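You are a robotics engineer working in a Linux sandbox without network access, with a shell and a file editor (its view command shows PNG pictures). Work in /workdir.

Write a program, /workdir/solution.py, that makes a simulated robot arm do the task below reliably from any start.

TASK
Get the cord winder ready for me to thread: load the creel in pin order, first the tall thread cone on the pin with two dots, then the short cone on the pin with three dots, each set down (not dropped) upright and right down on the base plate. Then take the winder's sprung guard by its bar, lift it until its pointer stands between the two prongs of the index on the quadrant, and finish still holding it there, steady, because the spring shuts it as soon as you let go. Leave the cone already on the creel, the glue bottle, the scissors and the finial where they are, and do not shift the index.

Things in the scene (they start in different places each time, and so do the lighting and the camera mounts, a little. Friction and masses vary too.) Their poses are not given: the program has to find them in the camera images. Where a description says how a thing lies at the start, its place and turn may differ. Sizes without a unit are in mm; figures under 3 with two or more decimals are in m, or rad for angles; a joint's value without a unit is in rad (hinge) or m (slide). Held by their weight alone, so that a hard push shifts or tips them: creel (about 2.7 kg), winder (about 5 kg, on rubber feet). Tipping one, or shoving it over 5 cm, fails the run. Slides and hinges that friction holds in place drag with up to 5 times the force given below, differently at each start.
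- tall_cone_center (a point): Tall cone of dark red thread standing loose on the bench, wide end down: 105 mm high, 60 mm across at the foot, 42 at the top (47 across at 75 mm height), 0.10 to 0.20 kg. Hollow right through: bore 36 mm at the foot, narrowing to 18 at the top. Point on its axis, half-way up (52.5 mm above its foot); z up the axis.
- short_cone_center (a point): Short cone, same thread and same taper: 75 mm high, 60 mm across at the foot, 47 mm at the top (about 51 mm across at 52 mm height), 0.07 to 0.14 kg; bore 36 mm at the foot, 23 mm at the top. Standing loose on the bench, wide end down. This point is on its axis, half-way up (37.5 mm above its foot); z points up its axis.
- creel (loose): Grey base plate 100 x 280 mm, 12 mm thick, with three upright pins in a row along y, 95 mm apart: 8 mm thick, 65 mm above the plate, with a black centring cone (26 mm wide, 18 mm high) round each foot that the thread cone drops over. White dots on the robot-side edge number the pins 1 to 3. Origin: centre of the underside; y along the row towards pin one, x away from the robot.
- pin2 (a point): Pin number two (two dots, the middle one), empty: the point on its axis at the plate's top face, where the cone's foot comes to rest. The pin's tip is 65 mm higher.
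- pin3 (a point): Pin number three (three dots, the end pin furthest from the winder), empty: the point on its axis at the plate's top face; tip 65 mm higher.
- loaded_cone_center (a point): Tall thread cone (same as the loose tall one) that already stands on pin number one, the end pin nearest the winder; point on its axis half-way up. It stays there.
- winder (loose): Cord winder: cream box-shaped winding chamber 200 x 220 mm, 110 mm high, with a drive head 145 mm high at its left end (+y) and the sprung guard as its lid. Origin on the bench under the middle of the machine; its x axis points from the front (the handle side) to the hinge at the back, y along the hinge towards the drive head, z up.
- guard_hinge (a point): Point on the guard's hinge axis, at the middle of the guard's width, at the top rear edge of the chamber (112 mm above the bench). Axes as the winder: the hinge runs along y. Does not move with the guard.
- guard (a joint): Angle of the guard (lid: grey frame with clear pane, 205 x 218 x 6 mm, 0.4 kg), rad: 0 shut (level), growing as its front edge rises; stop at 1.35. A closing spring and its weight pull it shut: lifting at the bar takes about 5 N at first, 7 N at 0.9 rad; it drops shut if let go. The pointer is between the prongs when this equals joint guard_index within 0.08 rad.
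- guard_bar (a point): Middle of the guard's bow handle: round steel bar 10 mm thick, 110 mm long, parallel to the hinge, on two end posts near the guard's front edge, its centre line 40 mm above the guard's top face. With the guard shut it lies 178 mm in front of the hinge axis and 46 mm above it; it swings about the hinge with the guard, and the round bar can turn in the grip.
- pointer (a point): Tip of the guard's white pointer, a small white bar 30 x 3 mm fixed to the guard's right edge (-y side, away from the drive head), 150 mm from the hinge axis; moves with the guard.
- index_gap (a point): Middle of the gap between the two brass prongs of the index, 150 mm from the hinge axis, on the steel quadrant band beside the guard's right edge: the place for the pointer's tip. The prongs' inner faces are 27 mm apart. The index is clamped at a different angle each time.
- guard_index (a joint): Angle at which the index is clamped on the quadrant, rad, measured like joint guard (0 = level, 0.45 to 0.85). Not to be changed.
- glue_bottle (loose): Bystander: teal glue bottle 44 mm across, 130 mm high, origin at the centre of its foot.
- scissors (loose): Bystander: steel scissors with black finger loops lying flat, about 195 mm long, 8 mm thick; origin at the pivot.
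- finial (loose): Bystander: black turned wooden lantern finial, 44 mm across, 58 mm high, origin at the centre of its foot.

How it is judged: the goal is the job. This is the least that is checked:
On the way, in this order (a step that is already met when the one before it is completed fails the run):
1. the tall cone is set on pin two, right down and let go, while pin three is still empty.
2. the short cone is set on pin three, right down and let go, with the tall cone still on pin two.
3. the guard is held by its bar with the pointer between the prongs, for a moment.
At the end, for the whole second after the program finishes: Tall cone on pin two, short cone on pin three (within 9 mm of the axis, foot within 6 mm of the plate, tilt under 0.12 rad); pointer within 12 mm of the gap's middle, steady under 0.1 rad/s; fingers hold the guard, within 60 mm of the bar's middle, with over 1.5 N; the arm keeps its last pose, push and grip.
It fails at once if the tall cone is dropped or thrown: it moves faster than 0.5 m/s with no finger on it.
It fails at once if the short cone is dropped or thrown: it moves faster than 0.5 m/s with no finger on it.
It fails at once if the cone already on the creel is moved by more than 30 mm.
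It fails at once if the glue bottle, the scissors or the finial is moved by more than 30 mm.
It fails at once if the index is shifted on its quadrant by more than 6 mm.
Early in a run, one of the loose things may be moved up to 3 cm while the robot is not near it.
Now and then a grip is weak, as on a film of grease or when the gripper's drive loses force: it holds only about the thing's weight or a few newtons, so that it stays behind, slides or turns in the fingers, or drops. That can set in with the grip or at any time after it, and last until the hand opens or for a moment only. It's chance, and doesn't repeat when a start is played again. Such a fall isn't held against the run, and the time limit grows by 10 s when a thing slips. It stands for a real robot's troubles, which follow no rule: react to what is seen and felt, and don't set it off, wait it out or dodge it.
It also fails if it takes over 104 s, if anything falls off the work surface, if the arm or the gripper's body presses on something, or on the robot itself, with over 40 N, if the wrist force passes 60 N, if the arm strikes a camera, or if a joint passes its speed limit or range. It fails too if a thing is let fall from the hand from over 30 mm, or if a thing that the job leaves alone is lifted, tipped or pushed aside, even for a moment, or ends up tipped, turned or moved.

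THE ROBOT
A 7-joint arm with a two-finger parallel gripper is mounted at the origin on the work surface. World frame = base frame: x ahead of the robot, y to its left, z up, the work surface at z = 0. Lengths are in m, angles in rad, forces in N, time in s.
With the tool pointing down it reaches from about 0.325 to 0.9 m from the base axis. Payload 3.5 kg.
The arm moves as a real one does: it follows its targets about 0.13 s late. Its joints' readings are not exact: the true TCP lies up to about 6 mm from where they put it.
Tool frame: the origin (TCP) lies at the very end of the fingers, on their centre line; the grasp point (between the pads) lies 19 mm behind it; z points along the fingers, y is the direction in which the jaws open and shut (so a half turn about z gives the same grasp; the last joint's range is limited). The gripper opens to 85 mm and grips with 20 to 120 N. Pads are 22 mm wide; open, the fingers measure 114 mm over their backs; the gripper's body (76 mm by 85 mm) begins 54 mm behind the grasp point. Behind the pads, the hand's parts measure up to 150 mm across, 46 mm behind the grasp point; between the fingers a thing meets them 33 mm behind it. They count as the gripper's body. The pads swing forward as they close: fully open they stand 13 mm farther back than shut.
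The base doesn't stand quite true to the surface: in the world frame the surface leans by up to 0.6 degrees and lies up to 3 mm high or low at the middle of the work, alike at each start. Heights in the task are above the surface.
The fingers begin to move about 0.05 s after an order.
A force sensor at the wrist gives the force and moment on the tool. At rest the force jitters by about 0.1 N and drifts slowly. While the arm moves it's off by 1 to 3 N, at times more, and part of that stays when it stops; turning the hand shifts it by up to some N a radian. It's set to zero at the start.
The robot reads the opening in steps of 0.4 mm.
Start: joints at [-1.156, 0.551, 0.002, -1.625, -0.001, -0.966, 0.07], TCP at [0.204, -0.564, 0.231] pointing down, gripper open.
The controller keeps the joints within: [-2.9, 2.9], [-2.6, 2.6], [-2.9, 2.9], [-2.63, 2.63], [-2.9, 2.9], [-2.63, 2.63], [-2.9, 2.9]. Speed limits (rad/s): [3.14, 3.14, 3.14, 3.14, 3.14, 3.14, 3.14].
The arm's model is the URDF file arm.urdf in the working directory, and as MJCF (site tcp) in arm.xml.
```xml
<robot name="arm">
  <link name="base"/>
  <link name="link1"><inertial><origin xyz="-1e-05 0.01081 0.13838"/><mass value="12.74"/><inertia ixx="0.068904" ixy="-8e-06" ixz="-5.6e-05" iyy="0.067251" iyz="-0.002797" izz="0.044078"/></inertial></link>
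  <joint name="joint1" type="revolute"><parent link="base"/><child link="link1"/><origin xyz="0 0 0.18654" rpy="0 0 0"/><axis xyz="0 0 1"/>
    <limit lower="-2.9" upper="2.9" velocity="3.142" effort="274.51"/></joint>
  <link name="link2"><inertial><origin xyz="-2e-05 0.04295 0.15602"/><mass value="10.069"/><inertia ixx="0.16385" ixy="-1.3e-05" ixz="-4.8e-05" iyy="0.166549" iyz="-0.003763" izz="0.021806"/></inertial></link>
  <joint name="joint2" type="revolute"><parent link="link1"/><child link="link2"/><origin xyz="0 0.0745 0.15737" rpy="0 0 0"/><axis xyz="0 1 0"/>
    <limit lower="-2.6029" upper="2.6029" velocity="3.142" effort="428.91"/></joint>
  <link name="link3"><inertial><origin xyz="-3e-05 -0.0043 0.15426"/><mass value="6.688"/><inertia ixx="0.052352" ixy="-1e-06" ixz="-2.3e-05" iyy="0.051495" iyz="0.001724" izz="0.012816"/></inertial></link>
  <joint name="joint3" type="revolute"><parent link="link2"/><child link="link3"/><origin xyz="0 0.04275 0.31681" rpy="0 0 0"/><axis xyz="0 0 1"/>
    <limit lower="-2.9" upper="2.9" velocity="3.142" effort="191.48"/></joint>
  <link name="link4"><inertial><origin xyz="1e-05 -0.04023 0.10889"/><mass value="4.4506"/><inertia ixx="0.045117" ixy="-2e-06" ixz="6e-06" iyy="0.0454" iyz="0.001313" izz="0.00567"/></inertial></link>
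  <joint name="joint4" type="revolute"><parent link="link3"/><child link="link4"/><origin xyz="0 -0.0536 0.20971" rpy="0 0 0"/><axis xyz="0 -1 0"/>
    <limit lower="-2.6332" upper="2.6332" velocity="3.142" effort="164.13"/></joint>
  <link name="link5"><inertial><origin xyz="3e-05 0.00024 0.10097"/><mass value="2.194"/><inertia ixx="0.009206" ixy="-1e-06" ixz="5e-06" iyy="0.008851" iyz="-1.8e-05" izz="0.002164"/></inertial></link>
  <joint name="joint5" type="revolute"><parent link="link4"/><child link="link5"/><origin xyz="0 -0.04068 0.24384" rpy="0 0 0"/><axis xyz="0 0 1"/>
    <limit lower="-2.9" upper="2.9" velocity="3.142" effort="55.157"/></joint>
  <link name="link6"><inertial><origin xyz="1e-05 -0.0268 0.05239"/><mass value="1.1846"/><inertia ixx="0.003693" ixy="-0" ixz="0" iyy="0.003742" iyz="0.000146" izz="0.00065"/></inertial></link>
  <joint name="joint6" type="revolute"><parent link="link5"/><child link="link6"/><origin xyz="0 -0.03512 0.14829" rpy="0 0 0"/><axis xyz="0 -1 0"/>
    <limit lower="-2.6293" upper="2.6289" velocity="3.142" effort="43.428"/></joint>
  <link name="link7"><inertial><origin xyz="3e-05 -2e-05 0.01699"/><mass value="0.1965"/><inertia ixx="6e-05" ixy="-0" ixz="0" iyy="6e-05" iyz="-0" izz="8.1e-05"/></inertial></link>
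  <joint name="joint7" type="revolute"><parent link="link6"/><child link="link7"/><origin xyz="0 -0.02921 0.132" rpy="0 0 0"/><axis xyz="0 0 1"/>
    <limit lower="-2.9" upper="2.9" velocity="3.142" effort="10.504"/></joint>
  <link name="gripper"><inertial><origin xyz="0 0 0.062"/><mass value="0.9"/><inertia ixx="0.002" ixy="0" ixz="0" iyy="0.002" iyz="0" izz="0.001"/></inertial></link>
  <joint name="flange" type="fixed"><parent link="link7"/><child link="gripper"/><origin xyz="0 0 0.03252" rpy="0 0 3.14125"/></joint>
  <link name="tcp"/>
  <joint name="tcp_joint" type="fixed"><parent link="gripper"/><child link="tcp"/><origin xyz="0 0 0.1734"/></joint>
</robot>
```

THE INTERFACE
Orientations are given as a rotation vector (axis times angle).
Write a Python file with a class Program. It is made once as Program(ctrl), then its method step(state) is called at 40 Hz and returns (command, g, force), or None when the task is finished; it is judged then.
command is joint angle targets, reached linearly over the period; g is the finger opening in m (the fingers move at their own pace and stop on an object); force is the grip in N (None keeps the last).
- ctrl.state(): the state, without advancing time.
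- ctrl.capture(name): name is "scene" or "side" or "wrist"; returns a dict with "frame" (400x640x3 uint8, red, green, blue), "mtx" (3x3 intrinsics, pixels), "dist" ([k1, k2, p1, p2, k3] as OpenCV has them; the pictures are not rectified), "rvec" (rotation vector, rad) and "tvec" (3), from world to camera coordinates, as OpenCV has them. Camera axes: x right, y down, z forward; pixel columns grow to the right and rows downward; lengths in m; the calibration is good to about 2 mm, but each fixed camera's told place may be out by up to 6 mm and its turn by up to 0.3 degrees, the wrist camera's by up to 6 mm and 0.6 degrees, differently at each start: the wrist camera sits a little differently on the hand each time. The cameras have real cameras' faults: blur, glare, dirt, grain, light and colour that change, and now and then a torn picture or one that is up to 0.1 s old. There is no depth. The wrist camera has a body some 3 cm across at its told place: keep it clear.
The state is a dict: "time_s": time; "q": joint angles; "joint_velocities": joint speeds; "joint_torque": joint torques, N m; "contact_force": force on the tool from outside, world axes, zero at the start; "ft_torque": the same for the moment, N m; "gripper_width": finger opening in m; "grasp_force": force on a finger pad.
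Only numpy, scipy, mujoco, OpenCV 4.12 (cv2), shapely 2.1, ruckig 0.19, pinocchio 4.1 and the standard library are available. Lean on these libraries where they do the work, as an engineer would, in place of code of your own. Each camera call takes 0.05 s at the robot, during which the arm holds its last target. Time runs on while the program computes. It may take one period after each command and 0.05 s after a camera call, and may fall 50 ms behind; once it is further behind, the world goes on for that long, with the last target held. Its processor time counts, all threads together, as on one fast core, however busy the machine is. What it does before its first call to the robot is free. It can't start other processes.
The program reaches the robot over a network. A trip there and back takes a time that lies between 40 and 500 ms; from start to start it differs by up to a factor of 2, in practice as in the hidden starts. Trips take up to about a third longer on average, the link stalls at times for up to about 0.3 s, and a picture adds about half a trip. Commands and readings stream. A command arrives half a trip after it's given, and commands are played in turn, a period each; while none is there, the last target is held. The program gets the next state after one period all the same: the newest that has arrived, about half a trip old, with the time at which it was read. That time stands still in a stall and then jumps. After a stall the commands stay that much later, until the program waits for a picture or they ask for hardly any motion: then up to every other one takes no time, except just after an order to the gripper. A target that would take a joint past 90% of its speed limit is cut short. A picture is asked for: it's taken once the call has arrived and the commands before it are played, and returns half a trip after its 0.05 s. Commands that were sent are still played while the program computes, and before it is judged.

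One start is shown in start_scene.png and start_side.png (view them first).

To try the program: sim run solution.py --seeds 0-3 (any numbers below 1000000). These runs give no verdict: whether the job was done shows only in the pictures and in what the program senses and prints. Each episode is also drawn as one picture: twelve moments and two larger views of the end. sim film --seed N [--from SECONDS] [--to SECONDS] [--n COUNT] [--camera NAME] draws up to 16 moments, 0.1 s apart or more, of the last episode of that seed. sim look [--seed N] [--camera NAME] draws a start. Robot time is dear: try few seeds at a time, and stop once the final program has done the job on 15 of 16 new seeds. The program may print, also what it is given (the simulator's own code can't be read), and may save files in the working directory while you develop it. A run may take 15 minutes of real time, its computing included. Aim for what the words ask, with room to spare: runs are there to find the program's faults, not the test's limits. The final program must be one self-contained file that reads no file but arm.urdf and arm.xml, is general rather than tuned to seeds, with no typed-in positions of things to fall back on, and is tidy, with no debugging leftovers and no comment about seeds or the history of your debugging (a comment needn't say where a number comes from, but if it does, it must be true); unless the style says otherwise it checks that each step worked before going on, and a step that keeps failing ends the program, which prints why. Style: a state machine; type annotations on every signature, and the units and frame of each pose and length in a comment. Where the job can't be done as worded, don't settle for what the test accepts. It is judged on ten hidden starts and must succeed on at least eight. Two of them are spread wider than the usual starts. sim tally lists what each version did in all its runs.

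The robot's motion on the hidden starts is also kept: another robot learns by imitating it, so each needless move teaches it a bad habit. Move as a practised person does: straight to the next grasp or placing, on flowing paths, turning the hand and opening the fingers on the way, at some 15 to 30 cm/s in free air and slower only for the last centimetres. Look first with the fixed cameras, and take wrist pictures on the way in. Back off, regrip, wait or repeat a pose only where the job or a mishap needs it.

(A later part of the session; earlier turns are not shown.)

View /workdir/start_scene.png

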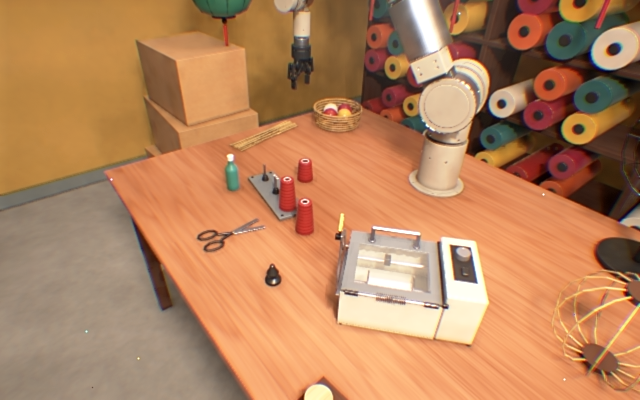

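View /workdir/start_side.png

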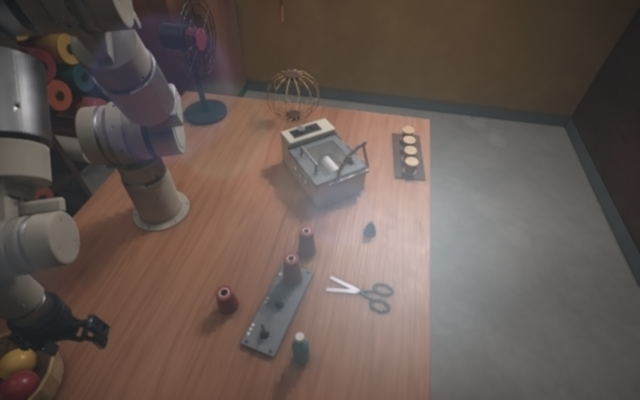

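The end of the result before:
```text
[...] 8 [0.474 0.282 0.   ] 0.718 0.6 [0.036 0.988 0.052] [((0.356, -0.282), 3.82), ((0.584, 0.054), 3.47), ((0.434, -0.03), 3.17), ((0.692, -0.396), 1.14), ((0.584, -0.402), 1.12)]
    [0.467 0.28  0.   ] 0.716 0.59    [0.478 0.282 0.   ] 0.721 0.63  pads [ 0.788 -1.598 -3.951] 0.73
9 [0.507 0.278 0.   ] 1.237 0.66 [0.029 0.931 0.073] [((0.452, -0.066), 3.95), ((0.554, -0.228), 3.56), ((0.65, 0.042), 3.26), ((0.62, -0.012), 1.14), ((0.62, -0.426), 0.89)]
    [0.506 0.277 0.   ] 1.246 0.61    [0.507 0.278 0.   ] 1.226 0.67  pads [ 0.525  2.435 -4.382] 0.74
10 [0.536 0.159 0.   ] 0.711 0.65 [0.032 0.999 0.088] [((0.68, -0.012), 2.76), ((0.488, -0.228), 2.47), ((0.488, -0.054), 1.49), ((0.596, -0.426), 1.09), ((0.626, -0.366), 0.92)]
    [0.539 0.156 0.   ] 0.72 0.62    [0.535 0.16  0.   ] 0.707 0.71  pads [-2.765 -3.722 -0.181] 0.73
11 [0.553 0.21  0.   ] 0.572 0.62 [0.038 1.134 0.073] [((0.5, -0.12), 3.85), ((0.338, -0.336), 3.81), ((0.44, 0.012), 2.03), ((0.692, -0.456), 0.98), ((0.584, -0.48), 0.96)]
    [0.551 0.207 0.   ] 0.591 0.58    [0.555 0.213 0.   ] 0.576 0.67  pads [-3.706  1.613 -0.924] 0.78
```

```bash
cd /workdir; cat > dev/t2.py <<'E'
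from t1 import *
log,P=pickle.load(open('data/survey.pkl','rb'))
FINE=(.01,.01,.005,.012,.012,.05)
ims=[]
def idx(v,w):
    A=np.arange(.35,.95,.005);s=[]
    for a in A:
        p=w@swung(a);s.append(v.support(placed(v.edges_seen(index_edges,p),p),np.zeros((1,3)),.7)[0])
    return A,np.array(s)
w0=Pose.level((.546,.24,0),.661)
for i in (6,7,8,9,10,13):
    v=View(P[i][0]);w,s=v.fit(winder_edges,v.search(winder_edges,w0,.02,.003,span(.06,.03)),FINE)
    A,S=idx(v,w);a=A[S.argmax()]
    print(i,w.p,w.yaw,w.r[2],s,a,S.max())
    ims.append(draw(v,[(winder_edges,w),(index_edges,w@swung(a))],w.to_parent([0,-.03,.12]),210,290,3))
cv2.imwrite('pics/z1.png',np.vstack([np.hstack(ims[:3]),np.hstack(ims[3:])])[...,::-1])
ims=[]
for i in (1,3,9):
  for n in ('scene0','side0'):
    v=View(D[i][n]);w=find_winder([View(D[i]['scene0']),View(D[i]['side0'])])[0];w,s=v.fit(winder_edges,w,ROUGH)
    A,S=idx(v,w);a=A[S.argmax()];print(i,n,a,S.max())
    ims.append(draw(v,[(winder_edges,w),(index_edges,w@swung(a))],w.to_parent([0,.02,.1]),*((180,144,5) if n=='scene0' else (112,90,8)))[:,:896])
cv2.imwrite('pics/z2.png',np.vstack([np.hstack(ims[i:i+2]) for i in (0,2)])[...,::-1])
E
export OMP_NUM_THREADS=1 OPENBLAS_NUM_THREADS=1; python dev/t2.py
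```

View /workdir/pics/z1.png

View /workdir/pics/z2.png

```text
6 [0.547 0.239 0.002] 0.6674641388578733 [ 0.005 -0.012  1.   ] 0.6288951841359773 0.7550000000000003 0.19892879
7 [0.547 0.239 0.001] 0.6692974179951895 [ 0.    -0.006  1.   ] 0.49712643678160917 0.7550000000000003 0.1447951
8 [0.547 0.24  0.007] 0.6758734600643237 [-0.003 -0.006  1.   ] 0.7254335260115607 0.7450000000000003 0.25698176
9 [0.548 0.236 0.001] 0.6698191042015001 [ 0.002 -0.007  1.   ] 0.6104651162790697 0.7600000000000003 0.26232588
10 [0.548 0.24  0.005] 0.6713891592589183 [ 0.001 -0.009  1.   ] 0.7163120567375887 0.35 0.0
13 [0.546 0.237 0.005] 0.668343324343801 [-0.001  0.007  1.   ] 0.7037974683544304 0.7550000000000003 0.18928297
1 scene0 0.9150000000000005 0.24420628
1 side0 0.5200000000000001 0.12938474
3 scene0 0.7750000000000004 0.20586804
3 side0 0.9450000000000005 0.06478446
9 scene0 0.6000000000000002 0.1607078
9 side0 0.5700000000000002 0.29293072
```

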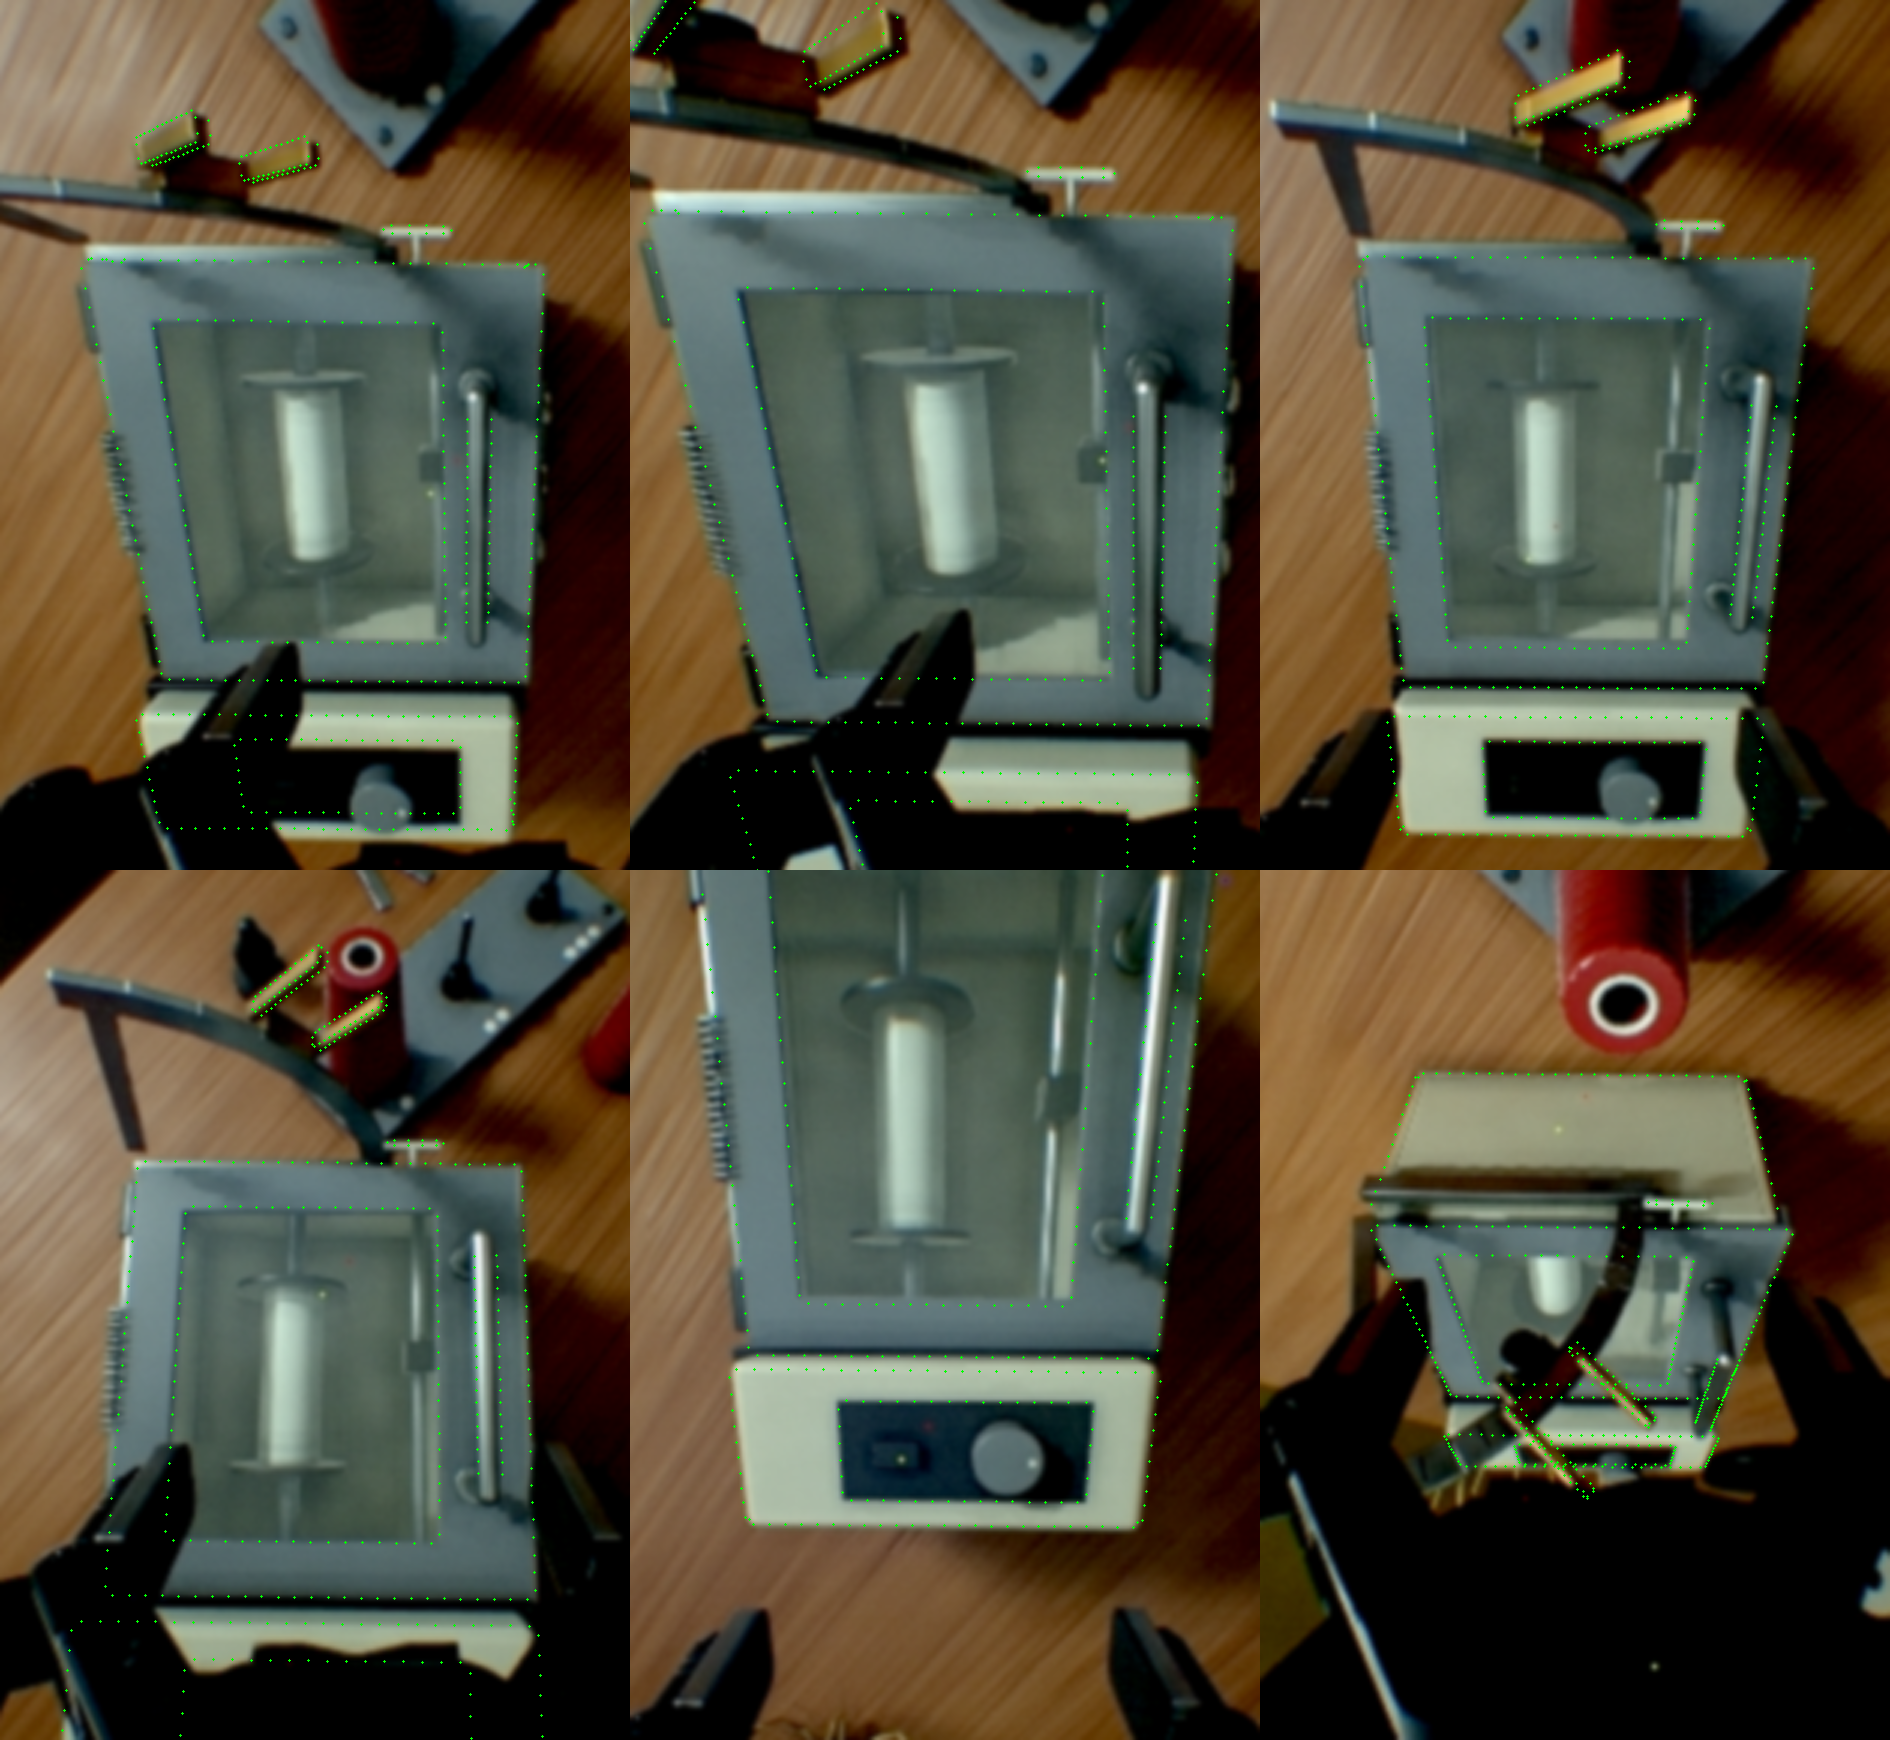

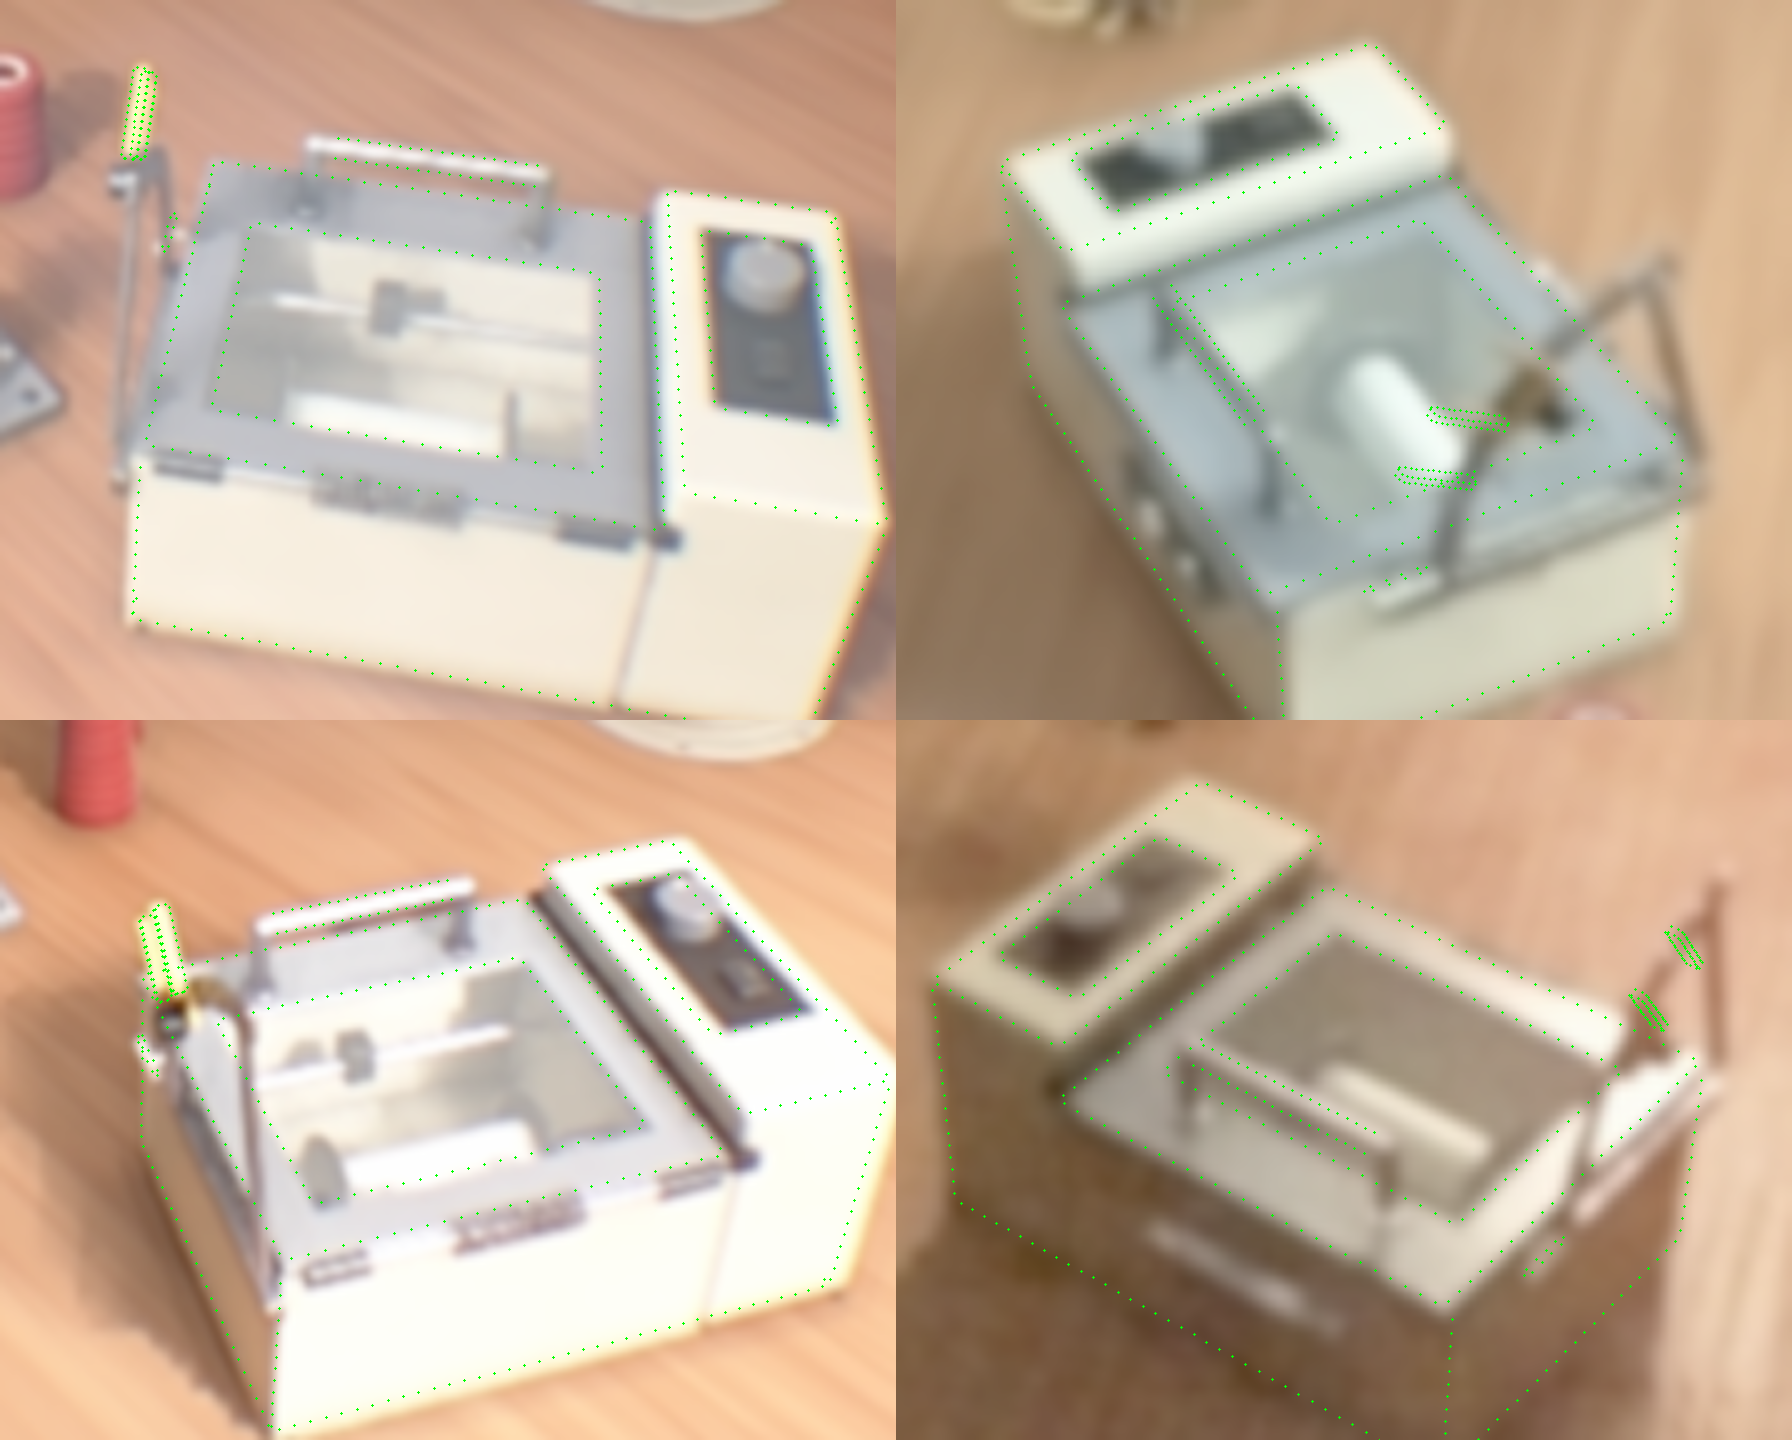

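```bash
cd /workdir; cat > dev/dims.py <<'E'
from t1 import *
log,P=pickle.load(open('data/survey.pkl','rb'))
FINE=(.01,.01,.01,.015,.015,.05)
d=dict(gx0=-106,gx1=98,gy0=-109,gy1=109,wx0=-61,wx1=71,wy0=-84,wy1=83,hx0=-100,hx1=100,hy0=112,hy1=190,hz=144,px0=-70,px1=50,py0=126,py1=176,pz=146,fx0=-100,fx1=100,fy0=-110,fy1=190,fz=5,ptx=-50,pty=-123,bx=-78,bz=158)
def model(d):
    g=type('o',(),d)
    E=np.concatenate([rectangle(g.gx0,g.gx1,g.gy0,g.gy1,118),rectangle(g.wx0,g.wx1,g.wy0,g.wy1,118),rectangle(g.hx0,g.hx1,g.hy0,g.hy1,g.hz),rectangle(g.px0,g.px1,g.py0,g.py1,g.pz),rectangle(g.fx0,g.fx1,g.fy0,g.fy1,g.fz),rectangle(g.ptx-15,g.ptx+15,g.pty-1.5,g.pty+1.5,113.5)]+[polyline((x,y,5),(x,y,110)) for x in (g.fx0,g.fx1) for y in (g.fy0,g.fy1)])
    def m(eye):
        e=np.concatenate([E,flanks((g.bx,-50,g.bz),(g.bx,50,g.bz),5,5,eye,5)]);return e[unhidden(e,eye,(((-95,-105,9),(95,105,115)),((-95,117,9),(95,185,140))))]
    return m
w0=Pose.level((.546,.24,0),.661);V=[];W=[]
for i in (5,6,7,8,9,10,11,12,13):
    v=View(P[i][0]);V.append(v);W.append(v.search(winder_edges,w0,.02,.003,span(.06,.03)))
for k in D:
    vs=[View(k['scene0']),View(k['side0'])];w=find_winder(vs)[0];V+=vs;W+=[w,w]
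for it in range(6):
    f=[v.fit(model(d),w,FINE) for v,w in zip(V,W)];W=[a for a,_ in f];print(np.mean([s for _,s in f[:9]]),np.mean([s for _,s in f[9:]]))
    for k in d:
        c=span(2,.5);s=[]
        for x in c:
            m=model({**d,k:d[k]+x});t=0
            for j,(v,w) in enumerate(zip(V,W)):
                t+=v.support(placed(v.edges_seen(m,w),w),np.zeros((1,3)),.5)[0]*(1 if j<9 else .3)
            s.append(t)
        d[k]+=float(c[np.argmax(s)])
    print(d)
for w in W[:9]: print(w.p,w.yaw,w.r[2])
E
export OMP_NUM_THREADS=1 OPENBLAS_NUM_THREADS=1; python dev/dims.py
cat > dev/t3.py <<'E'
from t1 import *
log,P=pickle.load(open('data/survey.pkl','rb'))
FINE=(.01,.01,.005,.012,.012,.05)
ims=[]
for i in (2,3,4):
    v=View(P[i][0]);c,s=v.fit(creel_edges,v.search(creel_edges,Pose.level((.66,-.06,0),-.1),.03,.003,span(.15,.03)),FINE);print(c.p,c.yaw,c.r[2],s)
    k,s=v.fit(SHORT.edges,v.search(SHORT.edges,Pose.level((.53,-.09,0)),.03,.002,blur=1),(.01,.01,.005,0,0,0));print(k.p,s)
    ims.append(draw(v,[(creel_edges,c),(SHORT.edges,k)],c.to_parent([-.05,0,.03]),160,230,4))
for i in (0,1):
  for C in (TALL,SHORT):
    v=View(P[i][0]);k,s=v.fit(C.edges,v.search(C.edges,Pose.level((.43,-.41,0)),.03,.002,blur=1),(.01,.01,.005,0,0,0));print(k.p,s)
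cv2.imwrite('pics/z1.png',np.hstack(ims)[...,::-1])
E
python dev/t3.py
```

View /workdir/pics/z1.png

```text
0.6127495060797218 0.7012499726997813
{'gx0': -106.5, 'gx1': 97.5, 'gy0': -108.5, 'gy1': 108.5, 'wx0': -60.5, 'wx1': 71.5, 'wy0': -83.5, 'wy1': 81.0, 'hx0': -98.0, 'hx1': 98.0, 'hy0': 110.0, 'hy1': 191.5, 'hz': 143.5, 'px0': -69.5, 'px1': 49.5, 'py0': 127.5, 'py1': 175.5, 'pz': 146.5, 'fx0': -99.0, 'fx1': 98.0, 'fy0': -108.5, 'fy1': 191.5, 'fz': 4.5, 'ptx': -49.5, 'pty': -122.5, 'bx': -77.5, 'bz': 159.5}
0.6752685792523029 0.7467463230896119
{'gx0': -106.5, 'gx1': 96.5, 'gy0': -108.0, 'gy1': 106.5, 'wx0': -60.5, 'wx1': 71.5, 'wy0': -83.0, 'wy1': 81.5, 'hx0': -96.5, 'hx1': 98.0, 'hy0': 109.0, 'hy1': 192.5, 'hz': 144.0, 'px0': -69.0, 'px1': 48.5, 'py0': 127.5, 'py1': 176.0, 'pz': 147.0, 'fx0': -97.0, 'fx1': 97.5, 'fy0': -107.5, 'fy1': 192.0, 'fz': 4.0, 'ptx': -49.5, 'pty': -122.0, 'bx': -77.0, 'bz': 160.5}
0.7000857644931286 0.7723061156514563
{'gx0': -106.0, 'gx1': 96.0, 'gy0': -107.5, 'gy1': 105.5, 'wx0': -60.0, 'wx1': 71.0, 'wy0': -82.5, 'wy1': 81.5, 'hx0': -96.5, 'hx1': 97.5, 'hy0': 109.0, 'hy1': 192.5, 'hz': 144.0, 'px0': -68.5, 'px1': 47.5, 'py0': 128.0, 'py1': 176.0, 'pz': 147.0, 'fx0': -98.0, 'fx1': 97.0, 'fy0': -107.0, 'fy1': 191.5, 'fz': 5.0, 'ptx': -49.0, 'pty': -121.5, 'bx': -77.0, 'bz': 160.5}
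0.701569565583185 0.7797261827431982
{'gx0': -106.0, 'gx1': 95.0, 'gy0': -107.0, 'gy1': 105.5, 'wx0': -60.0, 'wx1': 70.5, 'wy0': -82.0, 'wy1': 81.5, 'hx0': -96.0, 'hx1': 97.0, 'hy0': 109.0, 'hy1': 192.0, 'hz': 144.0, 'px0': -68.5, 'px1': 47.5, 'py0': 128.0, 'py1': 176.0, 'pz': 147.0, 'fx0': -98.0, 'fx1': 96.5, 'fy0': -106.5, 'fy1': 191.5, 'fz': 6.0, 'ptx': -49.0, 'pty': -121.0, 'bx': -76.5, 'bz': 161.0}
0.7004101172907385 0.7776294592838126
{'gx0': -106.0, 'gx1': 94.5, 'gy0': -106.0, 'gy1': 105.5, 'wx0': -60.0, 'wx1': 70.0, 'wy0': -81.5, 'wy1': 81.5, 'hx0': -96.0, 'hx1': 96.5, 'hy0': 109.0, 'hy1': 192.0, 'hz': 144.0, 'px0': -68.5, 'px1': 47.5, 'py0': 128.0, 'py1': 176.0, 'pz': 147.0, 'fx0': -96.0, 'fx1': 96.0, 'fy0': -106.0, 'fy1': 191.0, 'fz': 5.5, 'ptx': -49.0, 'pty': -120.5, 'bx': -76.5, 'bz': 161.0}
0.6928422501538172 0.7752780418661622
{'gx0': -105.5, 'gx1': 94.0, 'gy0': -105.5, 'gy1': 105.5, 'wx0': -60.0, 'wx1': 70.0, 'wy0': -81.0, 'wy1': 82.0, 'hx0': -96.0, 'hx1': 96.0, 'hy0': 109.0, 'hy1': 192.0, 'hz': 144.0, 'px0': -68.5, 'px1': 47.5, 'py0': 128.0, 'py1': 175.5, 'pz': 147.0, 'fx0': -95.5, 'fx1': 95.5, 'fy0': -106.0, 'fy1': 191.0, 'fz': 6.0, 'ptx': -49.0, 'pty': -120.0, 'bx': -76.5, 'bz': 161.0}
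[0.544 0.232 0.01 ] 0.6853301974585392 [-0.041 -0.     0.999]
[0.547 0.238 0.007] 0.6713686718636227 [0.008 0.009 1.   ]
[0.547 0.238 0.005] 0.6715197915357615 [0.006 0.001 1.   ]
[0.548 0.238 0.007] 0.6717044677992059 [-0.002  0.005  1.   ]
[0.549 0.239 0.008] 0.6702970694196126 [ 0.012 -0.002  1.   ]
[0.55  0.242 0.009] 0.6729453466837326 [0.017 0.01  1.   ]
[0.549 0.237 0.009] 0.6716656608645453 [0.004 0.003 1.   ]
[0.549 0.231 0.012] 0.6732547488983259 [-0.015 -0.004  1.   ]
[0.552 0.231 0.008] 0.6711866505435529 [0.001 0.003 1.   ]
[ 0.662 -0.054 -0.001] -0.11732960636289093 [-0.012 -0.009  1.   ] 0.8
[ 0.529 -0.09   0.001] 0.7816091954022989
[ 0.663 -0.054 -0.   ] -0.11799076426124455 [-0.019  0.     1.   ] 0.6346153846153846
[ 0.529 -0.091 -0.   ] 0.7126436781609196
[ 0.661 -0.052 -0.001] -0.11762058630384421 [-0.012  0.001  1.   ] 0.83203125
[ 0.529 -0.088  0.002] 0.8
[ 0.431 -0.417 -0.005] 0.71875
[ 0.429 -0.409 -0.001] 0.6436781609195402
[ 0.431 -0.418 -0.005] 0.7319587628865979
[ 0.43  -0.412  0.   ] 0.550561797752809
```

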